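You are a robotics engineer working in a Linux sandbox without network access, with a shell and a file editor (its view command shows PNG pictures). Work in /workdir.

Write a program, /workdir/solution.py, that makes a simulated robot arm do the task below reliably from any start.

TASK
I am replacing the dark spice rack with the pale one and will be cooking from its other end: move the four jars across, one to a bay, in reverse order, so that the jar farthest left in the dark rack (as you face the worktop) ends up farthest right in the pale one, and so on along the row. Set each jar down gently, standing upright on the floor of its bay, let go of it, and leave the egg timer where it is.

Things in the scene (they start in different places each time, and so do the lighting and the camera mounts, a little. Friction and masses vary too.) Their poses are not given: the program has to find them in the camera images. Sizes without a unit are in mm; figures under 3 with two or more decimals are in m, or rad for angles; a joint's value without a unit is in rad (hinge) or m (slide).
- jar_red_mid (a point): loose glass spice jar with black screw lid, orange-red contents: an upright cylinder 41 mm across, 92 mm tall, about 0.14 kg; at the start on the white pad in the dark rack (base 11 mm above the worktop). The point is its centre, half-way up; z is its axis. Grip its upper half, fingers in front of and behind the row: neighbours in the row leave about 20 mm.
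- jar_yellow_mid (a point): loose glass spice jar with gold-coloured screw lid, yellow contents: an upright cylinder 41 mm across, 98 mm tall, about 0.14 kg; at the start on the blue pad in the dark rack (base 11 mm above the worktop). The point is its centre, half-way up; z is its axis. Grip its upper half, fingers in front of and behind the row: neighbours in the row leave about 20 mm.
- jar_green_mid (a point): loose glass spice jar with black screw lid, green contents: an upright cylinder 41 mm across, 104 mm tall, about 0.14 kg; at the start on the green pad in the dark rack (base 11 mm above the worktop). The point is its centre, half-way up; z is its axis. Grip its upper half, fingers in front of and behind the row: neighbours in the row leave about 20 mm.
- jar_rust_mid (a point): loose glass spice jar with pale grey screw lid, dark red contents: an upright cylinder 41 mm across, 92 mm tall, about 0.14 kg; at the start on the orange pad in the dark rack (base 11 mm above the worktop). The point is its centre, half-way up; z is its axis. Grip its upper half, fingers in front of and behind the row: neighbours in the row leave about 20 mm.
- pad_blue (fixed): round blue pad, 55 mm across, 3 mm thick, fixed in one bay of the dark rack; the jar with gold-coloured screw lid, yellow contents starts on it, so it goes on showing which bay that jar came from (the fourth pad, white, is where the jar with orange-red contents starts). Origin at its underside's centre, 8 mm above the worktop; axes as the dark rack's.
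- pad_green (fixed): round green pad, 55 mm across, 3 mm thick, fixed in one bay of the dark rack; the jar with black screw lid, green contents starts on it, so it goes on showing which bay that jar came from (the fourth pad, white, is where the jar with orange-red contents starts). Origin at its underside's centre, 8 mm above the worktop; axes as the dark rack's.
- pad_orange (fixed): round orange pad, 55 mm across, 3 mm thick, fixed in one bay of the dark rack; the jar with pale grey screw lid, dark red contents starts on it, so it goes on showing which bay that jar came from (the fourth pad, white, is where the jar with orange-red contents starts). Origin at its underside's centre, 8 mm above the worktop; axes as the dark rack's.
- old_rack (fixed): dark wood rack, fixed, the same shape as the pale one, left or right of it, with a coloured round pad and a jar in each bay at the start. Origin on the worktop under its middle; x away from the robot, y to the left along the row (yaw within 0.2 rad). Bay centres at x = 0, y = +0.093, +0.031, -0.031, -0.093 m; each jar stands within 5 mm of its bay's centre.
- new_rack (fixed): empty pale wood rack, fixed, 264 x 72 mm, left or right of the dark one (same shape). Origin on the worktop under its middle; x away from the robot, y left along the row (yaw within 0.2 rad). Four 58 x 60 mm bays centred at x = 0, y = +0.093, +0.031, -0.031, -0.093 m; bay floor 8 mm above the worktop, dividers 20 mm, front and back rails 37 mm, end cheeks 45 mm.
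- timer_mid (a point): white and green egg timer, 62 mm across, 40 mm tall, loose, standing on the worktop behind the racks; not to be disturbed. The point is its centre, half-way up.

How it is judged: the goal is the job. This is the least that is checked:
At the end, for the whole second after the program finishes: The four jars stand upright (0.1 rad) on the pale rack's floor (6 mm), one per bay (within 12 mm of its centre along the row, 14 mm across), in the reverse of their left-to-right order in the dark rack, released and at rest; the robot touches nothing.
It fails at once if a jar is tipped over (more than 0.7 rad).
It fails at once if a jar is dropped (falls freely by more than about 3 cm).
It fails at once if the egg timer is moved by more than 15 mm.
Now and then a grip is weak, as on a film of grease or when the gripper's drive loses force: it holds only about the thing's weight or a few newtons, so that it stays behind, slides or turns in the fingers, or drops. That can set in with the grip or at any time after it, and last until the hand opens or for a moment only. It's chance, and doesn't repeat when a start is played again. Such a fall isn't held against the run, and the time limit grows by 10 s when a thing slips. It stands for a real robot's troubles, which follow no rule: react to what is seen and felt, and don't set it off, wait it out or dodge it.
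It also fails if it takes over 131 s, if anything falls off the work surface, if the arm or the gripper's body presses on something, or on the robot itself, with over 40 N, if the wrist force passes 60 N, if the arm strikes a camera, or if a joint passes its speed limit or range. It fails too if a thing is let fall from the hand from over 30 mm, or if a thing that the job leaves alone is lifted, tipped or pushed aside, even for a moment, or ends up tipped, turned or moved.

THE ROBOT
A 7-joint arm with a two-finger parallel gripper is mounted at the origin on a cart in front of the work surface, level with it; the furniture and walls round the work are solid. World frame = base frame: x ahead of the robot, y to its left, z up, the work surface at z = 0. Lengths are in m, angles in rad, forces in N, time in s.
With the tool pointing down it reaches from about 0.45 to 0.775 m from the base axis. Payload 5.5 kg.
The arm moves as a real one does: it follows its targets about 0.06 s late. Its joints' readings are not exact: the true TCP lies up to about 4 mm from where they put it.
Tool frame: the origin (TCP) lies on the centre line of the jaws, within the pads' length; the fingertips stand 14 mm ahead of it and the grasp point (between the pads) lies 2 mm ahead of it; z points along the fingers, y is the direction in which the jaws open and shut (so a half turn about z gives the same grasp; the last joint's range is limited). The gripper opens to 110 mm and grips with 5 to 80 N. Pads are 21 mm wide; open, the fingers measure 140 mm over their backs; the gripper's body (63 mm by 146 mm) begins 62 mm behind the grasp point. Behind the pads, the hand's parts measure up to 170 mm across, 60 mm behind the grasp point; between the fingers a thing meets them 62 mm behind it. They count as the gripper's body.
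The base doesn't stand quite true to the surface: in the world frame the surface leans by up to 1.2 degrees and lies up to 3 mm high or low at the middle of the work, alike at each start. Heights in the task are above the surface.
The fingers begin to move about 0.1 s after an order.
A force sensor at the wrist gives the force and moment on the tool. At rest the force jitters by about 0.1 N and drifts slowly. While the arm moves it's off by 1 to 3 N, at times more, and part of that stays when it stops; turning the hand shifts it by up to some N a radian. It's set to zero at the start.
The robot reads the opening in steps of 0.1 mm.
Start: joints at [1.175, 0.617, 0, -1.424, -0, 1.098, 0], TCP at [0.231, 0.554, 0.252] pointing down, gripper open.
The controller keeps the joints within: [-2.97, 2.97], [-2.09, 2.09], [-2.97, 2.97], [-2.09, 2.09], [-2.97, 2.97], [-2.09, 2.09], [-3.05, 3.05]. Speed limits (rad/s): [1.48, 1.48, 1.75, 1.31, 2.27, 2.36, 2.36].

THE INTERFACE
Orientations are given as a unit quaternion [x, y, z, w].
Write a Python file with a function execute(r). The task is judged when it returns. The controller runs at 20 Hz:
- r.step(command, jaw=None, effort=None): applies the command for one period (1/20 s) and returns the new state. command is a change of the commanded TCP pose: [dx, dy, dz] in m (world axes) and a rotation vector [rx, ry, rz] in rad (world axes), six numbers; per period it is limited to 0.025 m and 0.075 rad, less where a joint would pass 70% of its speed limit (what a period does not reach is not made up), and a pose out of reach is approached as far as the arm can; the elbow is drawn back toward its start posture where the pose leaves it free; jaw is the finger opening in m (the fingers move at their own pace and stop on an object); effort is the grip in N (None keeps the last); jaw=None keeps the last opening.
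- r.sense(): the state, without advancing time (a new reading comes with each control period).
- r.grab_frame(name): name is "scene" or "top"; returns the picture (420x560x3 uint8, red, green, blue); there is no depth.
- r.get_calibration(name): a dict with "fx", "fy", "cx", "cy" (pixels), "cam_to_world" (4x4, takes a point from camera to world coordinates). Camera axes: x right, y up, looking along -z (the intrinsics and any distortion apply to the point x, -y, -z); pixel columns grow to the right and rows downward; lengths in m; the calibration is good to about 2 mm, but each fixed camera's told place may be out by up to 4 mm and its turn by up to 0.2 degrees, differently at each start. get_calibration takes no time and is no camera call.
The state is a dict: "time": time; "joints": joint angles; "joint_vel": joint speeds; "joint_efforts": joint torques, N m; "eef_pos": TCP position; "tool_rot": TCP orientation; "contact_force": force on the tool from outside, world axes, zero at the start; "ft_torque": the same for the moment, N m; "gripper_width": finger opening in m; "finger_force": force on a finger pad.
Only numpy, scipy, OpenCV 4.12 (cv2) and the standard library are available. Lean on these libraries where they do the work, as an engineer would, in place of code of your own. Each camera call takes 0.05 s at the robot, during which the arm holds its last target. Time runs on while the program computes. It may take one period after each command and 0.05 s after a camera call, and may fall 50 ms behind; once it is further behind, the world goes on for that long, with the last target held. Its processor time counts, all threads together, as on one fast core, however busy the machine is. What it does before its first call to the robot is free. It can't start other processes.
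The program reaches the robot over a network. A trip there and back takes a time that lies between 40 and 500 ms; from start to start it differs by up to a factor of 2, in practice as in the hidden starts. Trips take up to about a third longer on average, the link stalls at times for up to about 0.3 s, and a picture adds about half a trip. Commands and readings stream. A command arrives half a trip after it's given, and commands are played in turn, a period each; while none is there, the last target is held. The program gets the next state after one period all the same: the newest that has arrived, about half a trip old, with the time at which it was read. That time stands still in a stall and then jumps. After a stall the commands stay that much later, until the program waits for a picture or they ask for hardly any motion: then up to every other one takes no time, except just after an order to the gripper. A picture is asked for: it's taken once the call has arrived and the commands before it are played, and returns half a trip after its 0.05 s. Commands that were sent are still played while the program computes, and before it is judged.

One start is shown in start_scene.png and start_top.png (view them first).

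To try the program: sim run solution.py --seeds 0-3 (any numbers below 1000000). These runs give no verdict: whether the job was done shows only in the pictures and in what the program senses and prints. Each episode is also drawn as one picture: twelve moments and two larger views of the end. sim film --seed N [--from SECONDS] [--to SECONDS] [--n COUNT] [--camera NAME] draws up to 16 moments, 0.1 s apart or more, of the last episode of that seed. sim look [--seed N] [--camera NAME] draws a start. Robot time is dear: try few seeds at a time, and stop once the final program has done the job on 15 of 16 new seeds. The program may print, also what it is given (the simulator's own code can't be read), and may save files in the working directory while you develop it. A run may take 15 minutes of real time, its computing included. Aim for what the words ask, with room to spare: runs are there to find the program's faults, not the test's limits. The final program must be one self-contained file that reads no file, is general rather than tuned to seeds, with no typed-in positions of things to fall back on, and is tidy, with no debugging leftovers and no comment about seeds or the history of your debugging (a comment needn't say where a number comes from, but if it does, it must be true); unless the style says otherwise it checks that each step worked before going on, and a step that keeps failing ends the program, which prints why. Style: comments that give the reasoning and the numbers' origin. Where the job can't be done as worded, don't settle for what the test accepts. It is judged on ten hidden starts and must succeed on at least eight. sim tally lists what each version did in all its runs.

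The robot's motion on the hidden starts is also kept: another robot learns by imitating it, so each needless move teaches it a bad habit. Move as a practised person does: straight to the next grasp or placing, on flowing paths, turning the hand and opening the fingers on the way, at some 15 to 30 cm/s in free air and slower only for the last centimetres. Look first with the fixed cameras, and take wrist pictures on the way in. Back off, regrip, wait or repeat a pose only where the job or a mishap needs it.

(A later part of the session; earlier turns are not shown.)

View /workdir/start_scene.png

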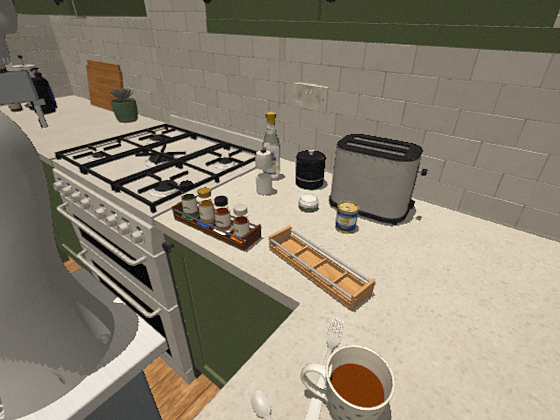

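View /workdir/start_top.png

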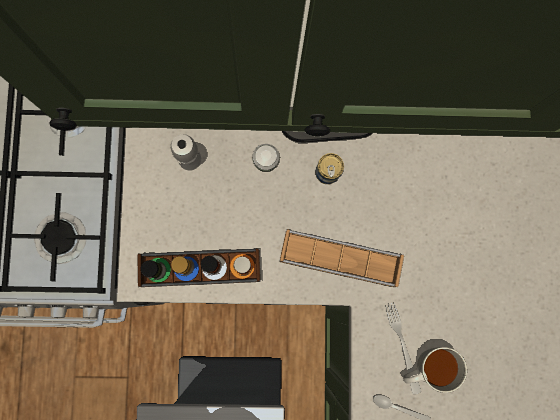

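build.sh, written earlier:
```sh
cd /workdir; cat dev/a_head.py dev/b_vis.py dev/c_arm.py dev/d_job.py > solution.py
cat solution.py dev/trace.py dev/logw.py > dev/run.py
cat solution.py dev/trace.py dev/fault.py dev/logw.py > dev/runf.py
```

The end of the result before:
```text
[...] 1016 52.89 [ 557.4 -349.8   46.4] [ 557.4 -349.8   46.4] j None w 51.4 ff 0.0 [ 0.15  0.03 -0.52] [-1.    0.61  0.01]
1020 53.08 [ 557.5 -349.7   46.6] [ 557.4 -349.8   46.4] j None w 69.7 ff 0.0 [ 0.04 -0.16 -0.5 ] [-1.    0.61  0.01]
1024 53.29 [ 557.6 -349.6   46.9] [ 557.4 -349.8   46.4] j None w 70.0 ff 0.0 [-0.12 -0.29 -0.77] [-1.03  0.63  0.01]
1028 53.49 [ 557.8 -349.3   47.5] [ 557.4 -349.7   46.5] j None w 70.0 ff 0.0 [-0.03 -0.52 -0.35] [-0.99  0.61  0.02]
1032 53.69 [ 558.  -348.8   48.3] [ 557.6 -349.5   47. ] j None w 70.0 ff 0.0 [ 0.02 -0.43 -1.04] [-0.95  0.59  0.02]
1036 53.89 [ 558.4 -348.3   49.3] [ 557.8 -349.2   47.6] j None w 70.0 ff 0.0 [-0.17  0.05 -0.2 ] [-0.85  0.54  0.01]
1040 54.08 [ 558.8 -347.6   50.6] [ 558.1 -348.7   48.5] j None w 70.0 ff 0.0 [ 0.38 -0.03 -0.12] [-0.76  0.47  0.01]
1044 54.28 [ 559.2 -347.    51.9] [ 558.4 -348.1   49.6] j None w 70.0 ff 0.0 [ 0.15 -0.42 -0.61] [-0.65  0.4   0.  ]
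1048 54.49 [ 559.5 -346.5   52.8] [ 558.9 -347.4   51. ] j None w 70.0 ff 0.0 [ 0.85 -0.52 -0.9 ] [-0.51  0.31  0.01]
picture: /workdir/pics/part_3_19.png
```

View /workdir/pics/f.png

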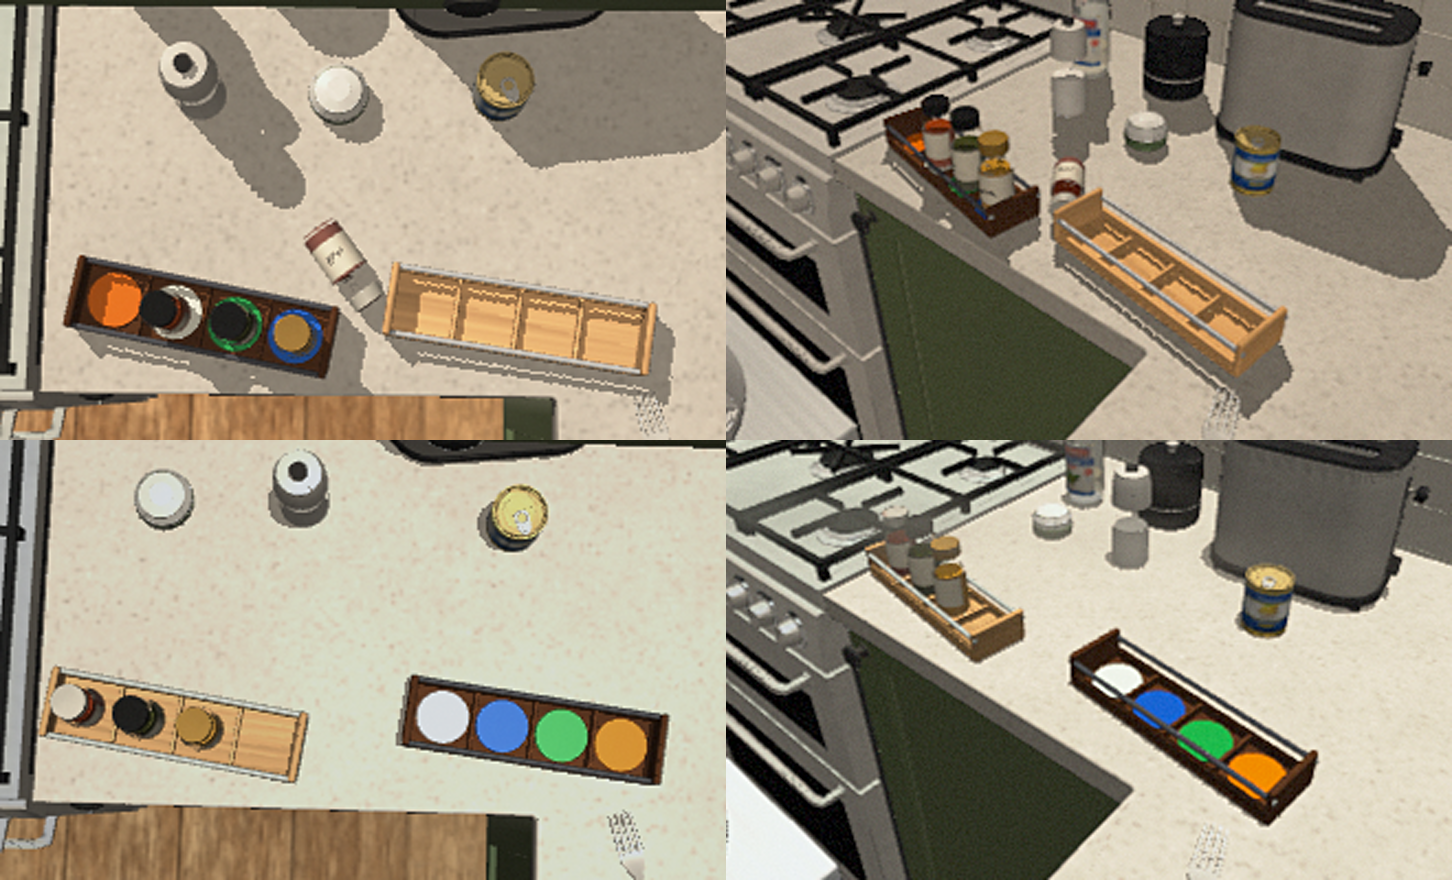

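```bash
cd /workdir && cat dev/a_head.py dev/b_vis.py
```

```bash
cd /workdir && cat dev/c_arm.py
```

```bash
cd /workdir && cat dev/d_job.py; cat dev/build.sh; sim tally | tail -30
```

```text
"""Move four spice jars from the dark rack to the pale one, in reverse order.

A model of the racks is fitted to both fixed cameras, which also gives the worktop's lean.
Each jar is gripped from above, carried low behind the row, set down by feel and checked in
a picture. A jar that slips out is looked for, stood up if it has fallen over, and taken again.

Positions are in the worktop's frame (z = 0 on its surface), in m; angles in rad, forces in N.
"""
import itertools
from collections import deque
from dataclasses import dataclass

import cv2
import numpy as np
from scipy.interpolate import CubicHermiteSpline
from scipy.optimize import differential_evolution, least_squares, linear_sum_assignment
from scipy.spatial import KDTree
from scipy.spatial.transform import Rotation

# From the task.
PERIOD = 0.05
BAY_Y = (0.093, 0.031, -0.031, -0.093)
BAY_FLOOR, PAD_TOP, RAIL_TOP = 0.008, 0.011, 0.037
JAR_RADIUS = 0.0205
JAR_HEIGHT = {"red": 0.092, "yellow": 0.098, "green": 0.104, "rust": 0.092}
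FINGERTIP = 0.014  # ahead of the TCP

LID_RADIUS = 0.0165  # measured in the top camera's pictures
RIM_SEEN = 0.48  # find_lid scores about 0.6 to 0.9 on a lid and under 0.4 elsewhere

FREE_SPEED, CARRY_SPEED, TOUCH_SPEED = 0.28, 0.25, 0.02
ACCELERATION = 0.7  # 7 % of gravity: asks little more of a grip than the jar's weight does
JAW_OPEN = 0.070  # 14 mm to spare on each side of a jar
GRIP = 15  # holds about 30 N, twenty times a jar's weight
# The arm is stiff (some 45 N/mm) and a touch is felt 0.2 s late, so the give has to come from
# the fingers: with the least grip the jar slides in them at about 10 N.
LIGHT_GRIP = 5
GRIP_DEPTH = 0.034  # below a jar's top: on its upper half, with the fingertips above the rails
TOUCH_ZONE = 0.008  # twice the usual error in a floor's height
TRAVEL_HEIGHT = 0.155  # of the empty hand's TCP: fingertips 26 mm above the tallest jar
# Heights of a carried jar's base. The first clears the rails even if the jar slides as far as
# the fingers can hold it; the second clears the other jars.
CARRY_LOW, CARRY_HIGH = 0.080, 0.132
# The wall cupboards begin 0.46 m up, 0.64 m ahead of the robot and about 0.57 m to its right
# (measured in the pictures). The wrist, a ball of 80 mm radius 0.27 m above the TCP, is about
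# that high when the hand travels. These limits on the TCP leave it some 20 mm.
ROOM_AHEAD, ROOM_RIGHT = 0.54, -0.45
TRIES = 4  # per jar

UP = np.array([0.0, 0.0, 1.0])


class Failure(Exception):
    """A step could not be done; the message says why."""


# ---------------------------------------------------------------- geometry and cameras

def turn(yaw):
    c, s = np.cos(yaw), np.sin(yaw)
    return np.array([[c, -s, 0], [s, c, 0], [0, 0, 1]])


def unit(v):
    return v / np.linalg.norm(v, axis=-1, keepdims=True)


def at_height(point, z):
    return np.array([point[0], point[1], z])


def apart(a, b):
    """Distance as seen from above."""
    return np.linalg.norm(a[..., :2] - b[..., :2], axis=-1)


def on_rack(rack, points):
    """Points given in the frame of a rack (x, y, yaw), in the worktop's frame."""
    return np.asarray(points) @ turn(rack[2]).T + [rack[0], rack[1], 0]


def over_rack(rack, points, margin):
    local = (points[..., :2] - rack[:2]) @ turn(rack[2])[:2, :2]
    return (np.abs(local) < np.array([0.036, 0.132]) + margin).all(-1)


def box(xs, ys, zs):
    return np.array(list(itertools.product(xs, ys, zs)), float)


def cylinder(radius, low, high):
    angles = np.linspace(0, 2 * np.pi, 16, endpoint=False)
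    return np.array([(radius * np.cos(a), radius * np.sin(a), z) for z in (low, high) for a in angles])


# A rack's outline: wooden tray and end cheeks, and two metal rails that hide some of the wood.
RACK_WOOD = [box((-0.036, 0.036), ys, (0, top)) for ys, top in
             (((-0.13, 0.13), 0.020), ((0.124, 0.132), 0.045), ((-0.132, -0.124), 0.045))]
RACK_RAILS = [cylinder(0.003, -0.124, 0.124)[:, [0, 2, 1]] + [x, 0, 0.034] for x in (-0.033, 0.033)]


@dataclass
class Camera:
    focal: np.ndarray
    centre: np.ndarray
    rot: np.ndarray
    pos: np.ndarray

    @classmethod
    def from_calibration(cls, cal):
        pose = np.asarray(cal["cam_to_world"], float)
        return cls(np.array([cal["fx"], -cal["fy"]]), np.array([cal["cx"], cal["cy"]]),
                   pose[:3, :3], pose[:3, 3])

    def corrected(self, error, lean, origin):
        """This camera less its error (shift, turn), in the frame of a worktop at (lean, origin)."""
        rot = Rotation.from_rotvec(error[3:]).as_matrix() @ self.rot
        return Camera(self.focal, self.centre, lean.T @ rot, lean.T @ (self.pos + error[:3] - origin))

    def project(self, points):
        local = (points - self.pos) @ self.rot
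        return self.centre + self.focal * local[..., :2] / -local[..., 2:]

    def plan_view(self, image, middle, half_cells, cell):
        """The picture resampled on a level grid round a point; also returns the grid's points."""
        i, j = np.mgrid[-half_cells[0]:half_cells[0] + 1, -half_cells[1]:half_cells[1] + 1]
        points = middle + cell * np.stack([i, j, 0 * i], -1)
        pixels = self.project(points).astype(np.float32)
        view = cv2.remap(image, pixels, None, cv2.INTER_LINEAR, borderMode=cv2.BORDER_REPLICATE)
        return view.astype(np.float32), points

    def reach_view(self, image):
        """Plan view, in 6 mm cells at the racks' height, of all that the arm can reach ahead."""
        return self.plan_view(image, np.array([0.55, 0.0, 0.03]), (40, 110), 0.006)

    def outline(self, points, corner=0, scale=1):
        """Convex hull of points in the picture, in sixteenths of a pixel, for cv2 to fill."""
        pixels = scale * (self.project(points) - corner + 0.5) - 0.5
        return cv2.convexHull(np.round(16 * pixels).astype(np.int32))

    def paint(self, solids, corner, size):
        """Anti-aliased picture of convex solids (corner points, 0 or 1), within a window."""
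        canvas = np.zeros((4 * size[1], 4 * size[0]), np.uint8)
        for points, value in solids:
            cv2.fillConvexPoly(canvas, self.outline(points, corner, 4), 255 * value, shift=4)
        return cv2.resize(canvas, tuple(size), interpolation=cv2.INTER_AREA) / np.float32(255)


# ---------------------------------------------------------------- finding the racks

def warmth(image):
    """log(red / blue): high on wood, and nearly the same in light and in shadow."""
    image = image.astype(np.float32) + 8  # keeps noise in black parts from counting
    return np.log(image[..., 0] / image[..., 2])


def average(picture, region):
    """Mean of a picture over a region (a mask) centred on each of its pixels in turn."""
    return np.abs(cv2.filter2D(picture, -1, region / region.sum(), borderType=cv2.BORDER_CONSTANT))


def search_racks(camera, image):
    """Rough poses of the dark and the pale rack, and the worktop's colour.

    A rack is a rectangle of wood with bare worktop, lit or in shadow, all round it.
    """
    view, points = camera.reach_view(image)
    light = view.mean(-1)
    white = np.median(view[light > np.percentile(light, 70)], 0)
    light /= white.mean()
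    warm = np.clip((warmth(view) - warmth(white)) / 0.3, 0, 1)
    lit = np.clip((light - 0.3) / 0.15, 0, 1)
    woods = [(0.3 + 0.7 * warm) * np.clip((0.6 - light) / 0.2, 0, 1), warm * lit]
    yaws = np.linspace(-0.21, 0.21, 8)
    grid = points[:29, :57, :2] - points[14, 28, :2]
    scores = []
    for yaw in yaws:
        x, y = np.moveaxis(grid @ turn(yaw)[:2, :2], -1, 0)
        inside = (abs(x) < 0.034) & (abs(y) < 0.132)
        borders = [(abs(x - side) < 0.007) & (abs(y) < 0.132) for side in (-0.046, 0.046)]
        borders.append((abs(x) < 0.034) & (abs(abs(y) - 0.143) < 0.007))
        bare = np.prod([average((1 - warm) * lit, border) for border in borders], 0) ** 0.5
        scores.append([bare * average(wood, inside) for wood in woods])
    racks = []
    for score in np.swapaxes(scores, 0, 1):
        k, i, j = np.unravel_index(score.argmax(), score.shape)
        racks.append([*points[i, j, :2], yaws[k]])
    return np.array(racks), white


def fit_rack(camera, image, rack, filled, blurs):
    """Fit a rack's outline to one picture (Gauss-Newton); returns the pose and the correlation."""
    surround = on_rack(rack, box((-0.052, 0.052), (-0.146, 0.146), (0, 0.05)))
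    pixels = camera.project(surround)
    corner = np.floor(pixels.min(0)).astype(int)
    size = np.ceil(pixels.max(0)).astype(int) - corner
    jars = [on_rack(rack, cylinder(0.027, PAD_TOP, 0.118) + [0, y, 0]) for y in BAY_Y if filled]
    used = camera.paint([(surround, 1)] + [(jar, 0) for jar in jars], corner, size) > 0.9
    crop = cv2.getRectSubPix(image, tuple(size), tuple(corner + (size - 1) / 2))
    # A green cupboard beside the scene camera may hide part of a rack.
    green = (crop[..., 1] > 1.1 * crop[..., 0] + 3).astype(np.uint8)
    used &= cv2.dilate(cv2.medianBlur(green, 5), np.ones((5, 5))) == 0

    def model(pose):
        return camera.paint([(on_rack(pose, part), 1) for part in RACK_WOOD]
                            + [(on_rack(pose, part), 0) for part in RACK_RAILS], corner, size)

    def soften(picture, blur):
        return cv2.GaussianBlur(picture * used, (0, 0), blur)[used]

    if np.count_nonzero(used & (model(rack) == 1)) < 50:
        return rack, 0.0
    seen = warmth(crop)
    bare, wood = (np.median(seen[used & (model(rack) == value)]) for value in (0, 1))
    seen = np.clip(((seen - bare) / max(wood - bare, 0.1) - 0.1) / 0.7, 0, 1)
    steps = np.diag([0.0008, 0.0008, 0.006])  # about a third of a pixel each
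    for blur in blurs:
        drawn = model(rack)
        slopes = [soften(model(rack + s) - model(rack - s), blur) / 2 for s in steps]
        # Two spare terms soak up an outline that is too faint or too fat.
        slopes += [soften(drawn, blur), soften(cv2.morphologyEx(drawn, cv2.MORPH_GRADIENT, None), blur)]
        rack = rack + steps @ np.linalg.lstsq(np.transpose(slopes), soften(seen - drawn, blur))[0][:3]
    return rack, np.corrcoef(model(rack)[used], seen[used])[0, 1]


def reconcile(told, used, fits, trusted):
    """Find the camera errors and the worktop's lean that make both views of both racks agree.

    fits[camera][rack] were made with the cameras `used`, and count where they are `trusted`;
    `told` are the given calibrations.
    Returns the racks, the corrected cameras and the worktop's (lean, origin) in the world.
    """
    marks = [[0, 0.08, 0.02], [0, -0.08, 0.02]]

    def sight(camera, racks):
        return np.array([camera.project(on_rack(rack, marks)) for rack in racks])

    seen = [sight(camera, racks) for camera, racks in zip(used, fits)]
    middle = np.mean(fits[0], 0) * [1, 1, 0]
    # About half the task's bounds: 4 mm and 0.2 degrees a camera, 1.2 degrees and 3 mm the worktop.
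    spread = np.array(2 * ([0.002] * 3 + [0.0016] * 3) + [0.012, 0.012, 0.002])

    def unpack(values):
        errors = values[6:] * spread
        lean = Rotation.from_rotvec([errors[12], errors[13], 0]).as_matrix()
        origin = middle - lean @ middle + errors[14] * UP
        cameras = [c.corrected(e, lean, origin) for c, e in zip(told, errors[:12].reshape(2, 6))]
        return values[:6].reshape(2, 3), cameras, (lean, origin)

    def residuals(values):
        racks, cameras, _ = unpack(values)
        misses = np.array([sight(camera, racks) for camera in cameras]) - seen
        return np.r_[values[6:], misses[trusted].ravel() / 0.25]  # a fit is good to a quarter pixel

    return unpack(least_squares(residuals, np.r_[np.ravel(fits[0]), np.zeros(15)], method="lm").x)


# ---------------------------------------------------------------- finding the jars

def name_jars(camera, image, rack, white):
    """Which jar is in each bay of the dark rack, told by the colour of the pad under it."""
    shares = []
    for y in BAY_Y:
        pad = on_rack(rack, [0, y, PAD_TOP])
        view, points = camera.plan_view(image, pad, (14, 14), 0.002)
        radius = np.linalg.norm(points - pad, axis=-1)
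        red, green, blue = (view[(radius > 0.021) & (radius < 0.027)] / white).T
        shares.append(np.mean([  # white, blue, green, orange: the order of JAR_HEIGHT
            (np.minimum(red, blue) > 0.7 * np.maximum(red, blue)) & (red > 0.45),
            blue > 1.5 * red + 0.1,
            (green > 1.3 * red + 0.08) & (green > 1.15 * blue),
            (red > 0.5) & (red > 2 * blue) & (red > 1.25 * green)], 1))
    return [list(JAR_HEIGHT)[k] for k in linear_sum_assignment(shares, maximize=True)[1]]


def find_lid(camera, image, guess, reach):
    """Centre of a lid within reach of a guess at its height, and how much of its rim shows (0-1).

    The rim is a circle of colour steps. Steps are taken in log colour, so shadow doesn't weaken
    them, and are capped, so that one strong edge nearby can't outweigh the whole circle.
    """
    cell = 0.0007
    margin, span = int(LID_RADIUS / cell) + 6, int(reach / cell)
    view, points = camera.plan_view(image, guess, (margin + span,) * 2, cell)
    view = np.log(view + 10)

    def ring(radius, angle):
        i, j = np.round(margin + radius / cell * np.array([np.cos(angle), np.sin(angle)])).astype(int)
        return view[i:i + 2 * span + 1, j:j + 2 * span + 1]

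    def step(a, b):
        return np.minimum(np.linalg.norm(a - b, axis=-1) / 0.35, 1)

    score = 0
    angles = np.linspace(0, 2 * np.pi, 40, endpoint=False)
    for angle in angles:
        deep, inner, outer = (ring(LID_RADIUS + d, angle) for d in (-0.006, -0.0025, 0.002))
        score = score + (step(inner, outer) - step(deep, inner)) / len(angles)
    score = cv2.GaussianBlur(score, (0, 0), 1)
    i, j = np.unravel_index(score.argmax(), score.shape)
    return points[margin + i, margin + j], score[i, j]


@dataclass(eq=False)
class Jar:
    name: str
    start: np.ndarray  # where the centre of its underside was at first
    goal: np.ndarray  # where that belongs
    base: np.ndarray  # where that was last known to be
    axis: np.ndarray  # from base to lid; None while the jar is lost
    aimed: np.ndarray = None  # where the TCP let go of it in its bay, until a picture has shown it
    done: bool = False
    tries: int = 0

    @property
    def height(self):
        return JAR_HEIGHT[self.name]

    @property
    def standing(self):
        return self.axis is not None and self.axis[2] > np.cos(0.2)


def evidence(now, before, white, name):
    """Per pixel, for and against: is this the body, is it the lid, of a jar that wasn't there?"""
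    now, before = (cv2.GaussianBlur(im.astype(np.float32), (0, 0), 0.6) for im in (now, before))
    change = np.log((now + 20) / (before + 20))
    changed = np.clip((np.abs(change).max(-1) - 0.025) / 0.04, 0, 1)
    light, warm = now.mean(-1) / white.mean(), warmth(now) - warmth(white)
    # A shadow that comes or goes changes the light by 1.15 to 2.2 times and hardly the hue.
    factor = np.exp(np.abs(change.mean(-1)))
    shadow = (factor > 1.15) & (factor < 2.2) & (np.ptp(change, axis=-1) < 0.15)
    body = np.where(shadow, 0, 2 * changed - 1)
    black = (light < 0.4) & (warm < 0.2)
    lid = {"yellow": (warm > 0.25) & (light < 0.85), "rust": (abs(warm) < 0.2) & (light > 0.35)}
    return body, np.where(lid.get(name, black), 2.5 * changed - 1, -1)


class Scene:
    """Where everything is. Made from one picture by each camera, and kept up to date after."""

    def __init__(self, r):
        self.r = r
        self.first_pictures = self.pictures()
        told = [Camera.from_calibration(r.get_calibration(name)) for name in ("top", "scene")]
        self.cameras, top_picture = told, self.first_pictures[0]
        racks, self.white = search_racks(told[0], top_picture)
        # The second pass repeats the fit with the racks standing on the lean found in the first.
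        for blurs in ((2, 2, 1.2, 1), (0.7, 0.7)):
            fits, matches = np.zeros((2, 2, 3)), np.zeros((2, 2))
            for c, k in np.ndindex(2, 2):  # the scene camera starts from the top camera's result
                fits[c, k], matches[c, k] = fit_rack(self.cameras[c], self.first_pictures[c],
                                                     fits[0, k] if c else racks[k], k == 0, blurs)
            trusted = (matches > 0.65) & (apart(fits, fits[0]) < 0.02)
            if not trusted[0].all():
                raise Failure("the two racks could not be made out from above")
            racks, self.cameras, self.worktop = reconcile(told, self.cameras, fits, trusted)
        self.top = self.cameras[0]
        self.dark, self.pale = self.racks = racks
        self.jars = []
        for y, name in zip(BAY_Y, name_jars(self.top, top_picture, self.dark, self.white)):
            lid = JAR_HEIGHT[name] * UP
            seen, rim = find_lid(self.top, top_picture, on_rack(self.dark, [0, y, PAD_TOP]) + lid, 0.009)
            if rim < 0.35:  # lower than RIM_SEEN, since the task says that a jar is there
                raise Failure(f"the {name} jar's lid could not be made out")
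            self.jars.append(Jar(name, seen - lid, on_rack(self.pale, [0, -y, BAY_FLOOR]), seen - lid, UP))

    def pictures(self):
        return [self.r.grab_frame(name) for name in ("top", "scene")]

    def rack_under(self, point, margin=0.0):
        return next((rack for rack in self.racks if over_rack(rack, point, margin)), None)

    def others(self, jar):
        """Bases of the other jars."""
        return np.array([other.base for other in self.jars if other is not jar])

    def spot(self, top_picture, jar, near):
        """Look for a jar standing near a place; if it is there, note exactly where."""
        lid, rim = find_lid(self.top, top_picture, near + jar.height * UP, 0.014)
        if rim > RIM_SEEN:
            jar.base, jar.axis = lid - jar.height * UP, UP
        return rim > RIM_SEEN

    def locate(self, pictures, jar):
        """Find a jar in any pose, by what has changed since the first pictures."""
        moved = [other for other in self.jars if other.done and other is not jar]
        explained = [(cylinder(0.026, 0, j.height + 0.005) + place, 1)
                     for j in moved for place in (j.start, j.base)]
        explained.append((cylinder(0.026, 0, jar.height + 0.005) + jar.start, 1))
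        maps = []
        for camera, now, before in zip(self.cameras, pictures, self.first_pictures):
            new = 1 - camera.paint(explained, 0, now.shape[1::-1])
            maps.append([new * m for m in evidence(now, before, self.white, jar.name)])
        half = jar.height / 2
        # The neck between body and lid is clear glass, and shows which end is which.
        parts = [cylinder(JAR_RADIUS, -half, half - 0.029), cylinder(LID_RADIUS, half - 0.014, half)]

        def pose(values):
            x, y, lowest, heading, tilt = values
            if self.rack_under(values, 0.02) is None:  # on the bare worktop it stands or lies flat
                lowest, tilt = 0, np.pi / 2 * (tilt > 0.5)
            z = lowest + half * abs(np.cos(tilt)) + JAR_RADIUS * np.sin(tilt)
            return np.array([x, y, z]), Rotation.from_euler("yz", [tilt, heading]).as_matrix()

        def misfit(values):
            centre, rot = pose(values)
            total = 0
            for camera, pair in zip(self.cameras, maps):
                drawn = np.zeros(pair[0].shape, np.uint8)
                for part, weights in zip(parts, pair):
                    hull = camera.outline(part @ rot.T + centre)
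                    u, v, width, height = cv2.boundingRect(np.maximum(hull // 16, 0))
                    window = np.s_[v:v + height + 1, u:u + width + 1]
                    fresh = drawn[window] == 0
                    cv2.fillConvexPoly(drawn, hull, 1, shift=4)
                    total -= (weights[window] * drawn[window])[fresh].sum()
            return total

        view, points = self.top.reach_view(maps[0][0].astype(np.float32))
        x, y, _ = points.reshape(-1, 3)[cv2.GaussianBlur(np.maximum(view, 0), (0, 0), 3).argmax()]
        bounds = [(x - 0.04, x + 0.04), (y - 0.04, y + 0.04), (BAY_FLOOR, 0.04), (-3.6, 3.6), (0, 2.1)]
        best = differential_evolution(misfit, bounds, strategy="rand1bin", maxiter=70, popsize=10,
                                      mutation=(0.4, 0.8), recombination=0.9, polish=False, rng=0)
        if best.fun > -200:  # a jar covers about 1000 pixels of the two pictures
            raise Failure(f"the {jar.name} jar slipped out and is nowhere to be seen on the worktop")
        centre, rot = pose(best.x)
        jar.base, jar.axis = centre - half * rot[:, 2], rot[:, 2]
        if jar.standing:
            self.spot(pictures[0], jar, centre + half * jar.axis - jar.height * UP)

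    def obstacles(self, jar):
        """Outlines, as trees of points, of all that stands about, and of that less the racks."""
        view, points = self.top.reach_view(self.first_pictures[0])
        edges = points[cv2.Canny(view.astype(np.uint8), 90, 200) > 0][:, :2]
        # The margin takes in the racks' own shadows.
        things = edges[~(over_rack(self.dark, edges, 0.035) | over_rack(self.pale, edges, 0.035))]
        jars = (self.others(jar)[:, None] + cylinder(JAR_RADIUS, 0, 0)).reshape(-1, 3)
        tall = np.concatenate([things, jars[:, :2]])
        racks = points[over_rack(self.dark, points, 0) | over_rack(self.pale, points, 0)]
        return KDTree(np.concatenate([tall, racks[:, :2]])), KDTree(tall)

    def room_to_stand_up(self, jar):
        """The freest place on the worktop to lay a jar, and the heading to give its lid there.

        The hand will lean that way. Headings are sideways to the arm, which keeps the wrist
        within reach and away from its straight, singular posture.
        """
        everything, tall = self.obstacles(jar)
        places = box(np.arange(0.45, ROOM_AHEAD + 0.035, 0.01), np.arange(ROOM_RIGHT, 0.3, 0.015), [0])
        places = places[np.abs(np.linalg.norm(places, axis=1) - 0.61) < 0.11]
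        bearings = np.arctan2(places[:, 1], places[:, 0])
        headings = (bearings[:, None] + [-1.9, -1.57, -1.25, 1.25, 1.57, 1.9]).ravel()
        places = np.repeat(places, 6, axis=0)
        ways = np.stack([np.cos(headings), np.sin(headings)], 1)
        # Discs (distance along the heading, radius) that cover jar and fingers, body and wrist.
        discs = [(everything, -0.045, 0.025), (everything, 0, 0.045), (tall, 0, 0.085),
                 (tall, 0.07, 0.08), (tall, 0.13, 0.08), (tall, 0.19, 0.07)]
        room = np.min([tree.query(places[:, :2] + along * ways)[0] - radius
                       for tree, along, radius in discs], 0)
        best = (np.minimum(room, 0.03) - 0.02 * apart(places, jar.base)).argmax()
        if room[best] < 0:
            raise Failure(f"there is no room to stand the {jar.name} jar up")
        return places[best], headings[best]
```

```text
# ---------------------------------------------------------------- moving the arm

def rounded(points, radii):
    """A polyline as closely spaced points, each inner corner rounded from up to its radius away."""
    points = np.asarray(points, float)
    legs = np.diff(points, axis=0)
    lengths = np.linalg.norm(legs, axis=1) + 1e-9
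    wanted = np.r_[0, radii, 0]
    room = np.minimum(1, lengths / (wanted[:-1] + wanted[1:] + 1e-9))  # two corners share a leg
    u = np.linspace(0, 1, 40)[:, None]
    path = [points[:1]]
    for k in range(1, len(points) - 1):
        enter = points[k] - legs[k - 1] / lengths[k - 1] * wanted[k] * room[k - 1]
        leave = points[k] + legs[k] / lengths[k] * wanted[k] * room[k]
        path.append((1 - u) ** 2 * enter + 2 * u * (1 - u) * points[k] + u ** 2 * leave)
    path = np.concatenate(path + [points[-1:]])
    along = np.r_[0, np.cumsum(np.linalg.norm(np.diff(path, axis=0), axis=1))]
    even = np.linspace(0, along[-1], int(along[-1] / 0.002) + 3)
    return np.transpose([np.interp(even, along, axis) for axis in path.T])


def timed(path, speed, end_speed):
    """Share of a path done against time, as a spline, within the limits of acceleration."""
    ds = np.linalg.norm(np.diff(path, axis=0), axis=1).mean() + 1e-9
    bend = np.linalg.norm(np.diff(path, 2, axis=0), axis=1) / ds ** 2
    limit = np.r_[0, np.minimum(speed ** 2, 1.5 * ACCELERATION / (bend + 1e-9)), end_speed ** 2]
    index = np.arange(len(path))
    if end_speed:  # heading for a touch, which is felt late: always keep 0.3 s from the end
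        limit = np.minimum(limit, (end_speed + ds * index[::-1] / 0.3) ** 2)
    v = np.sqrt((limit + 2 * ACCELERATION * ds * np.abs(index - index[:, None])).min(1))
    times = np.r_[0, np.cumsum(2 * ds / (v[:-1] + v[1:]))]
    return CubicHermiteSpline(times, index / index[-1], v / (ds * index[-1]))


def ease(share):
    return share * share * (3 - 2 * share)


def hand_rotation(yaw, tilt):
    """Jaws opening along the heading yaw; the hand leans by tilt towards yaw + 90 degrees."""
    return Rotation.from_euler("xyz", [np.pi, tilt, yaw + np.pi / 2])


def free_yaw(point):
    """The yaw at which the last joint is in the middle of its range, with the TCP at a point."""
    return np.arctan2(point[1], point[0]) + np.pi / 2


def wrapped(angle, middle):
    return middle + (angle - middle + np.pi) % (2 * np.pi) - np.pi


def above(point, z):
    """Waypoints from a point up to height z; from under the cupboards they first draw back.

    That way round keeps the wrist 15 mm or more from the cupboards' lower edge.
    """
    x, y = point[:2]
    if x <= ROOM_AHEAD:
        return [np.array([x, y, z])]
    under = [np.array([x, y, 0.085])] if x > ROOM_AHEAD + 0.035 else []
    return [*under, np.array([min(x, ROOM_AHEAD + 0.03), y, 0.115]), np.array([ROOM_AHEAD - 0.01, y, z])]


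class Arm:
    """Keeps the commanded pose of the hand, in the worktop's frame, and the latest reading."""

    def __init__(self, r, worktop):
        self.r = r
        self.lean, self.origin = Rotation.from_matrix(worktop[0]), worktop[1]
        self.state, self.fresh, self.effort = r.sense(), True, None
        self.idle_forces = deque([self.state["contact_force"]], maxlen=20)
        self.pushes = deque([np.zeros(3)] * 2, maxlen=2)
        self.take_sensed_pose()
        jaws = self.rot.apply([0, 1, 0])
        self.angles = np.array([wrapped(np.arctan2(jaws[1], jaws[0]), free_yaw(self.pos)), 0])

    def take_sensed_pose(self):
        self.pos = self.lean.inv().apply(self.state["eef_pos"] - self.origin)
        self.rot = self.lean.inv() * Rotation.from_quat(self.state["tool_rot"])

    def step(self, pos=None, rot=None, jaw=None, effort=None):
        pos = self.pos if pos is None else pos
        rot = self.rot if rot is None else rot
        change = self.lean.apply([pos - self.pos, (rot * self.rot.inv()).as_rotvec()])
        state = self.r.step(change.ravel(), jaw=jaw, effort=effort)
        self.fresh = state["time"] > self.state["time"]  # not so while the link stalls
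        if self.fresh:
            # The sensor's zero wanders by some N, so it is taken from the last second in free air.
            self.pushes.append(state["contact_force"] - np.median(self.idle_forces, axis=0))
            if np.linalg.norm(self.pushes[1]) < 5:
                self.idle_forces.append(state["contact_force"])
        self.state, self.pos, self.rot = state, pos, rot

    def wait(self, done, seconds):
        """Hold still until done() or the time is up; returns done()."""
        for _ in range(round(seconds / PERIOD)):
            if done():
                break
            self.step()
        return done()

    def settle(self):
        """Let the arm come to rest, and go on from where it really is."""
        since, resting = self.state["time"], 0
        while resting < 2 and self.state["time"] < since + 2:
            before = self.state["eef_pos"]
            self.step()
            if self.fresh and self.state["time"] > since + 0.3:
                resting = resting + 1 if np.linalg.norm(self.state["eef_pos"] - before) < 0.0002 else 0
        self.take_sensed_pose()

    def blocked(self):
        """A force that lasts. A stall of the link jerks the hand by 10 N, but for one reading."""
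        before, now = self.pushes
        return min(np.linalg.norm(now), before @ unit(now + 1e-9)) > 8

    def holding(self):
        return abs(self.state["gripper_width"] - 2 * JAR_RADIUS) < 0.006

    def jaw_yaw(self, heading, point):
        """Of the yaws that open the jaws along a heading, the nearest that the wrist allows."""
        yaws = heading + np.pi * np.arange(-3, 4)
        yaws = yaws[np.abs(yaws - free_yaw(point)) < 2.8]
        return yaws[np.abs(yaws - self.angles[0]).argmin()]

    def follow(self, points, radii, speed, angles=None, jaw=None, end_speed=0.0, stop=None):
        """Flow through the points, turning to angles (yaw, tilt). False if stop() cut it short.

        stop() may also set self.effort, to change the grip on the way.
        """
        path = rounded([self.pos, *points], radii)
        profile = timed(path, speed, end_speed)
        first = self.angles
        swing = np.zeros(2) if angles is None else angles - first
        # The turn is eased in and out along the path, or in time if the path is a short one.
        # The move takes longer if the yaw would pass 1 rad/s or the tilt 0.6 rad/s.
        short = len(path) < 40

        def progress(steps):
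            clock = np.linspace(0, 1, steps + 1)
            shares = np.clip(profile(clock * profile.x[-1]), 0, 1)
            return shares, ease(clock if short else shares)

        steepest = 100 * np.diff(progress(100)[1]).max()
        duration = max(profile.x[-1], *(steepest * np.abs(swing) / [1.0, 0.6]))
        askew = (self.rot * hand_rotation(*first).inv()).as_rotvec()  # fades out on the way
        self.effort = None
        for share, turned in np.transpose(progress(int(duration / PERIOD) + 1))[1:]:
            pos = np.array([np.interp(share, np.linspace(0, 1, len(path)), axis) for axis in path.T])
            velocity = pos - self.pos
            self.angles = first + swing * turned
            rot = Rotation.from_rotvec(askew * (1 - turned)) * hand_rotation(*self.angles)
            self.step(pos, rot, jaw, self.effort)
            if stop and stop():
                for fraction in (0.6, 0.3):
                    self.step(self.pos + fraction * velocity)
                self.settle()
                return False
        return True

    def travel(self, target, angles, stop=None):
        """Up, across above the jars, and down to a target, in one flowing move, fingers open."""
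        height = TRAVEL_HEIGHT
        rise = above(self.pos, height) if self.pos[2] < height - 0.01 else []
        fall = above(target, height)[::-1] if target[2] < height - 0.01 else []
        a, b = [self.pos, *rise][-1], [*fall, target][0]
        # A straight line may cut closer to the robot's base than the elbow can fold: bow it out.
        line = np.linspace(a, b, 30)
        nearest = line[apart(line, np.zeros(3)).argmin()]
        lack = 0.44 - np.linalg.norm(nearest[:2])
        bow = [nearest + 2 * lack * unit(at_height(nearest, 0))] if lack > 0.015 else []
        radii = [0.04] * len(rise) + [0.4] * len(bow) + [0.04] * len(fall)
        return self.follow([*rise, *bow, *fall, target], radii, FREE_SPEED, angles, JAW_OPEN, stop=stop)

    def feel_down(self, lowest, speed, effort=None):
        """Sink until something bears the hand or the TCP is at its lowest; True on a touch."""
        since = self.state["time"]
        while self.pushes[1][2] < 3:
            if self.pos[2] <= lowest or self.state["time"] > since + 8:
                return False
            self.step(self.pos - speed * PERIOD * self.fresh * UP, effort=effort)  # never blind
        return True

    def start_closing(self):
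        """Close gradually: left to themselves, the fingers would hit the jar at 0.2 m/s."""
        for jaw in [*np.linspace(0.062, 0.038, 5), 0.0]:
            self.step(jaw=jaw, effort=GRIP)

    def gripped(self):
        return self.wait(lambda: self.holding() and self.state["finger_force"] > 0.9 * GRIP, 0.8)

    def release(self):
        self.step(jaw=JAW_OPEN)
        if not self.wait(lambda: self.state["gripper_width"] > 0.05, 2):
            raise Failure("the fingers do not open")
```

```text
# ---------------------------------------------------------------- the job

class Job:
    def __init__(self, r):
        self.r = r
        self.scene = Scene(r)
        self.arm = Arm(r, self.scene.worktop)
        self.home = self.arm.pos, self.arm.angles
        self.misses = []  # where placed jars were seen, less where the TCP let go of them

    def run(self):
        # Farthest first: each jar then has a free way into its bay.
        jars = sorted(self.scene.jars, key=lambda jar: -apart(jar.start, jar.goal))
        while waiting := [jar for jar in jars if not jar.done]:
            jar = min(waiting, key=lambda jar: jar.standing)  # a lost or fallen one comes first
            if jar.axis is None:
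                self.find(jar)
            elif jar.tries == TRIES:
                raise Failure(f"the {jar.name} jar is not in its bay after {TRIES} tries")
            else:
                jar.tries += 1
                if (jar.standing or self.stand_up(jar)) and self.pick(jar):
                    self.carry(jar)
            if all(jar.done for jar in jars):
                self.step_aside(jars[-1].goal, np.sign(self.scene.dark[1] - self.scene.pale[1]))
                self.check_placed(jars)

    def miss(self):
        """By how much cameras and arm disagree: the mean over the placed jars, shrunk while few."""
        return np.sum([np.zeros(3), *self.misses], 0) / (len(self.misses) + 0.5)

    def step_aside(self, place, side):
        """Rise and move far enough along the row to uncover a place for the top camera."""
        x = np.clip(self.arm.pos[0], 0.45, 0.5)
        self.arm.travel(np.array([x, max(place[1] + 0.21 * side, ROOM_RIGHT), TRAVEL_HEIGHT]), None)

    def check_placed(self, jars):
        """See that jars stand in their bays; any that doesn't is to be done again."""
        picture = self.r.grab_frame("top")
        for jar in jars:
            if not self.scene.spot(picture, jar, jar.goal):
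                jar.axis = None
            off = np.abs((jar.base - jar.goal) @ turn(self.scene.pale[2])).max()
            jar.done = jar.standing and off < 0.0105  # the bay's walls leave it 9.5 mm at most
            if not jar.done:
                print(f"the {jar.name} jar is not standing properly in its bay")
            elif jar.aimed is not None and jar.tries == 1:
                self.misses.append(at_height(jar.base - jar.aimed, 0))
            jar.aimed = None
        return all(jar.done for jar in jars)

    def pick(self, jar):
        arm, scene = self.arm, self.scene
        # Only the miss along the jaws is the arm's: along the row a jar stays as it was gripped.
        target = jar.base - self.miss() * [1, 0, 0]
        target[2] = max(jar.base[2], BAY_FLOOR) + jar.height - GRIP_DEPTH
        rack = scene.rack_under(jar.base)
        if apart(arm.pos, target) < 0.012 and arm.pos[2] < target[2] + GRIP_DEPTH:
            reached = arm.follow([target], [], FREE_SPEED, (arm.angles[0], 0))  # already round it
        else:
            if rack is not None:
                heading = rack[2]
            elif target[0] > ROOM_AHEAD:  # the hand comes in low, from the front
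                heading = np.pi / 2
            else:  # fingers to either side of the line to the nearest jar
                away = min(scene.others(jar) - jar.base, key=np.linalg.norm)
                heading = np.arctan2(away[1], away[0]) + np.pi / 2
            reached = arm.travel(target, (arm.jaw_yaw(heading, target), 0), stop=arm.blocked)
        if reached:
            arm.start_closing()
            # While the fingers close, the jar placed before is checked, unless the arm hides it.
            unseen = [j for j in scene.jars if j.aimed is not None and apart(j.goal, arm.pos) > 0.16]
            if unseen and not self.check_placed(unseen):
                jar.tries -= 1
                arm.release()
                return False
            if arm.gripped():
                return True
            if arm.holding():
                print(f"weak grip on the {jar.name} jar: taking it afresh")
                arm.release()
                return False
        return self.let_go(jar)

    def route(self, jar, start, end):
        """Waypoints for the TCP with a jar: straight, or behind the jars in the way, or over them.

        Behind them it passes low over bare worktop, where a slip does the least harm.
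        """
        hang = end[2] - BAY_FLOOR
        others = self.scene.others(jar)
        *rise, a = above(start, CARRY_LOW + hang)
        b = at_height(end, CARRY_LOW + hang)
        between = sorted((base for base in others if (base[1] - a[1]) * (base[1] - b[1]) < 0),
                         key=lambda base: abs(base[1] - a[1]))
        routes = [[a, b]]
        if between:
            back = 0.06 * turn(self.scene.dark[2])[:, 0]
            bends = [at_height(point + back, a[2]) for point in (a, between[-1])]
            routes.append([a, *np.minimum(bends, [ROOM_AHEAD, np.inf, np.inf]), b])
        for points in routes:
            path = rounded(points, [0.06] * (len(points) - 2))
            if apart(path[:, None], others).min() > 2 * JAR_RADIUS + 0.01:
                return rise + points
        return [*above(start, CARRY_HIGH + hang), at_height(end, CARRY_HIGH + hang)]

    def carry(self, jar):
        """Take the gripped jar to its bay, set it down and let go."""
        arm = self.arm
        start = arm.pos
        end = at_height(jar.goal - self.miss(), BAY_FLOOR + start[2] - jar.base[2])
        angles = arm.jaw_yaw(self.scene.pale[2], end), 0
        weak, top = False, start[2]

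        def trouble():
            nonlocal weak, top
            top = max(top, arm.pos[2])
            sinking = arm.pos[2] < top - 0.02
            if sinking and arm.pos[2] < end[2] + 0.028:  # early enough for a jar that has slid 2 cm
                arm.effort = LIGHT_GRIP
            # Squeezing doesn't help a weak drive. Once under way, the bay is the best place to head for.
            weak = not sinking and apart(arm.pos, start) < 0.003 and arm.state["finger_force"] < 0.85 * GRIP
            return weak or not arm.holding() or arm.blocked()

        points = self.route(jar, start, end)
        for _ in range(TRIES):
            # The first corner is tight: a jar that stays behind is out of the fingers before it.
            radii = [0.022] + [0.06] * (len(points) - 2) + [0.028]
            arrived = arm.follow([*points, end + TOUCH_ZONE * UP], radii, CARRY_SPEED, angles,
                                 end_speed=TOUCH_SPEED, stop=trouble)
            if not arm.holding():
                return self.lose(jar)
            if arrived or (not weak and apart(arm.pos, end) < 0.004 and arm.pos[2] < end[2] + 0.05):
                break  # if stopped early, the jar has slid in the fingers and stands already
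            if weak:
                print(f"weak grip on the {jar.name} jar: putting it back to take it afresh")
                arm.follow([at_height(start, arm.pos[2]), start + TOUCH_ZONE * UP], [0.01], 0.06,
                           end_speed=TOUCH_SPEED, stop=arm.blocked)
                return self.set_down(jar, start)
            print(f"the {jar.name} jar met something on the way: going higher")
            z = CARRY_HIGH + end[2] - BAY_FLOOR
            arm.follow([arm.pos + 0.01 * unit(arm.pushes[1] + UP) + 0.015 * UP], [], 0.1)
            points = [*above(arm.pos, z), at_height(end, z)]
        else:
            raise Failure(f"the way to the {jar.name} jar's bay is blocked")
        if self.set_down(jar, end):
            jar.base, jar.aimed, jar.done = jar.goal, end, True

    def set_down(self, jar, target, speed=TOUCH_SPEED):
        """Lower the jar until it is borne, and let go. False if it was lost first.

        A weak grip feels no touch: the jar just slides in it while the hand sinks a little farther.
        """
        self.arm.feel_down(target[2] - TOUCH_ZONE, speed, LIGHT_GRIP)
        if not self.arm.holding():
            return self.lose(jar)
        self.arm.release()
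        return True

    # Mishaps.

    def lose(self, jar):
        print(f"the {jar.name} jar slipped out of the fingers")
        jar.axis = None
        return False

    def let_go(self, jar):
        print(f"no proper hold on the {jar.name} jar")
        self.arm.release()
        jar.axis = None
        return False

    def find(self, jar):
        """Look for a lost jar: first standing where it last stood or belongs, then everywhere."""
        arm, scene = self.arm, self.scene
        near = [place for place in (jar.base, jar.goal) if apart(arm.pos, place) < 0.11]
        if near:
            self.step_aside(max(near, key=lambda place: place[1]), 1)
            picture = self.r.grab_frame("top")
        if not any(scene.spot(picture, jar, place) for place in near):
            arm.travel(*self.home)  # out of view, and casting the same shadow as at first
            arm.settle()
            pictures = scene.pictures()
            for other in scene.jars:
                if other is jar or other.standing:
                    if not scene.spot(pictures[0], other, other.base):
                        other.axis, other.done = None, False
            if jar.axis is None:
                scene.locate(pictures, jar)
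        jar.done = jar.standing and apart(jar.base, jar.goal) < 0.007

    def stand_up(self, jar):
        """Stand a fallen jar on the worktop, leaving the open hand round it; False if that fails.

        A hand that took it from straight above would have to lie level to do that. So the jar is
        laid in a free place, gripped again with the hand leaning, and given a half turn.
        """
        print(f"standing the {jar.name} jar up")
        arm = self.arm
        place, heading = self.scene.room_to_stand_up(jar)
        if not self.grip_fallen(jar):
            return False
        # `side` is the sign of a tilt towards the lid, `slant` the angle between hand and jar.
        side = np.sign(jar.axis @ turn(arm.angles[0] + np.pi / 2)[:, 0])
        slant = np.arccos(jar.axis[2])
        yaw = wrapped(heading - side * np.pi / 2, free_yaw(place))
        height = 0.165 if slant > 1.2 else 0.19  # a jar that hangs down needs more to clear the others
        if slant > 0.9:
            grip_point = place + JAR_RADIUS * UP
            laid = grip_point - (jar.height - GRIP_DEPTH) * turn(heading)[:, 0]
            if not self.put(jar, laid, (yaw, side * (np.pi / 2 - slant)), height):
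                return False
            # Leaning 0.65 rad, 5 mm above the jar's axis, the fingertips clear the worktop by
            # 8 mm and the hand's body clears a rack by 10 mm.
            lean = 0.65
            arm.follow([grip_point + 0.012 * UP, grip_point + 0.005 * UP], [0.005], 0.1, (yaw, side * lean))
            arm.start_closing()
            if not arm.gripped():
                return self.let_go(jar)
            slant, height = np.pi / 2 - lean, None
        other_yaw = wrapped(yaw + np.pi, free_yaw(place))
        if not self.put(jar, place, (other_yaw, -side * slant), height):
            return False
        # The jaws have centred the jar one way. Gripping it a quarter turn on centres it the other.
        quarter = np.pi / 2 * np.sign(free_yaw(place) - other_yaw)
        arm.follow([at_height(place, arm.pos[2] + 0.008)], [], 0.1, (other_yaw, 0))
        arm.follow([arm.pos], [], 0.1, (other_yaw + quarter, 0))
        jar.base, jar.axis = place + self.miss() * [1, 0, 0], UP
        return True

    def put(self, jar, base, angles, height):
        """Lift the gripped jar, turn the hand, and set the jar down with its base at a point.

        It travels at the given height; with None it stays over its place, just clear of the worktop.
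        """
        arm = self.arm
        target = base - (hand_rotation(*angles) * arm.rot.inv()).apply(jar.base - arm.pos)
        # The hand tilts only low down: up by the cupboards that would swing the wrist into them.
        low = at_height(target, 0.1)
        rise = above(arm.pos, height) if height else [at_height(arm.pos, low[2])]
        *fall, over = above(low, height) if height else [low]
        moves = [(rise, (arm.angles[0], 0), 0), ([over], (angles[0], 0), 0), ([*fall[::-1], low], None, 0),
                 ([low - 0.01 * UP], angles, 0), ([target + 1.5 * TOUCH_ZONE * UP], None, TOUCH_SPEED / 2)]
        for points, turn_to, end_speed in moves:
            arm.follow(points, [0.03] * (len(points) - 1), 0.2, turn_to, end_speed=end_speed,
                       stop=lambda: not arm.holding())
            if not arm.holding():
                return self.lose(jar)
        jar.base = base
        return self.set_down(jar, target, TOUCH_SPEED / 2)

    def grip_fallen(self, jar):
        """Grip a fallen jar from straight above, at a point of it where the hand has room."""
        arm, scene = self.arm, self.scene
        heading = np.arctan2(jar.axis[1], jar.axis[0]) + np.pi / 2
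        footprint = box(np.linspace(-0.073, 0.073, 9), (-0.032, 0, 0.032), [0]) @ turn(heading).T
        tall = scene.obstacles(jar)[1]
        points = jar.base + np.outer(jar.height / 2 + np.array([0, 0.012, -0.012, 0.025, -0.025]), jar.axis)
        # A low hand can go 85 mm past ROOM_AHEAD before the forearm nears the cupboards.
        room = np.array([min(tall.query((point + footprint)[:, :2])[0].min(),
                             ROOM_AHEAD + 0.09 - point[0], 0.02) for point in points])
        if room.max() < 0.005:
            raise Failure(f"the {jar.name} jar lies where the hand has no room to take it")
        # On a rack the rails stop the fingertips about level with the jar's axis: take its raised
        # end, and creep the last millimetres.
        on_rails = scene.rack_under(points[0], 0.02) is not None
        target = points[np.where(room < 0.005, -1, room + on_rails * points[:, 2]).argmax()] + 0.004 * UP
        clear = at_height(target, max(target[2], on_rails * (RAIL_TOP + FINGERTIP + 0.007)))
        if arm.travel(clear, (arm.jaw_yaw(heading, clear), 0), stop=arm.blocked):
            if clear[2] > target[2]:
                arm.settle()
                if arm.feel_down(target[2], 0.003):
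                    arm.step(arm.pos + 0.0015 * UP)
            arm.start_closing()
            if arm.gripped():
                return True
        return self.let_go(jar)


def execute(r):
    try:
        Job(r).run()
        print("all four jars stand in the pale rack, in reverse order")
    except Failure as reason:
        print(f"stopped: {reason}")
cd /workdir; cat dev/a_head.py dev/b_vis.py dev/c_arm.py dev/d_job.py > solution.py
cat solution.py dev/trace.py dev/logw.py > dev/run.py
cat solution.py dev/trace.py dev/fault.py dev/logw.py > dev/runf.py
versions 1-2: 16 runs
version 3, dev/run.py: 1 runs, on seeds 0; peak wrist force 38 N, highest fall 0 mm, largest shift of a thing to be left alone 0 mm
version 4, dev/run.py: 4 runs, on seeds 0-3; peak wrist force 47 N, highest fall 34 mm, largest shift of a thing to be left alone 0 mm
version 5, dev/run.py: 8 runs, on seeds 2-9; peak wrist force 13 N, highest fall 0 mm, largest shift of a thing to be left alone 0 mm
version 6, dev/run.py: 3 runs, on seeds 10-12; peak wrist force 8 N, highest fall 978 mm, largest shift of a thing to be left alone 8 mm
version 7, dev/run.py: 2 runs, on seeds 13-14; peak wrist force 32 N, highest fall 0 mm, largest shift of a thing to be left alone 0 mm
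version 8, dev/runf.py: 2 runs, on seeds 15-16; peak wrist force 34 N, highest fall 3 mm, largest shift of a thing to be left alone 0 mm
version 9, dev/runf.py: 3 runs, on seeds 17-19; peak wrist force 8 N, highest fall 89 mm, largest shift of a thing to be left alone 0 mm
version 10, dev/runf.py: 3 runs, on seeds 17-19; peak wrist force 10 N, highest fall 767 mm, largest shift of a thing to be left alone 0 mm
version 11, dev/runf.py: 2 runs, on seeds 17-18; peak wrist force 63 N, highest fall 3 mm, largest shift of a thing to be left alone 0 mm
version 12, dev/runf.py: 2 runs, on seeds 17-18; peak wrist force 61 N, highest fall 6 mm, largest shift of a thing to be left alone 0 mm
version 13, dev/runf.py: 2 runs, on seeds 18-19; peak wrist force 52 N, highest fall 0 mm, largest shift of a thing to be left alone 0 mm
version 14, dev/runf.py: 3 runs, on seeds 11-12,19; peak wrist force 46 N, highest fall 659 mm, largest shift of a thing to be left alone 0 mm
The program as it stands hasn't run.
```

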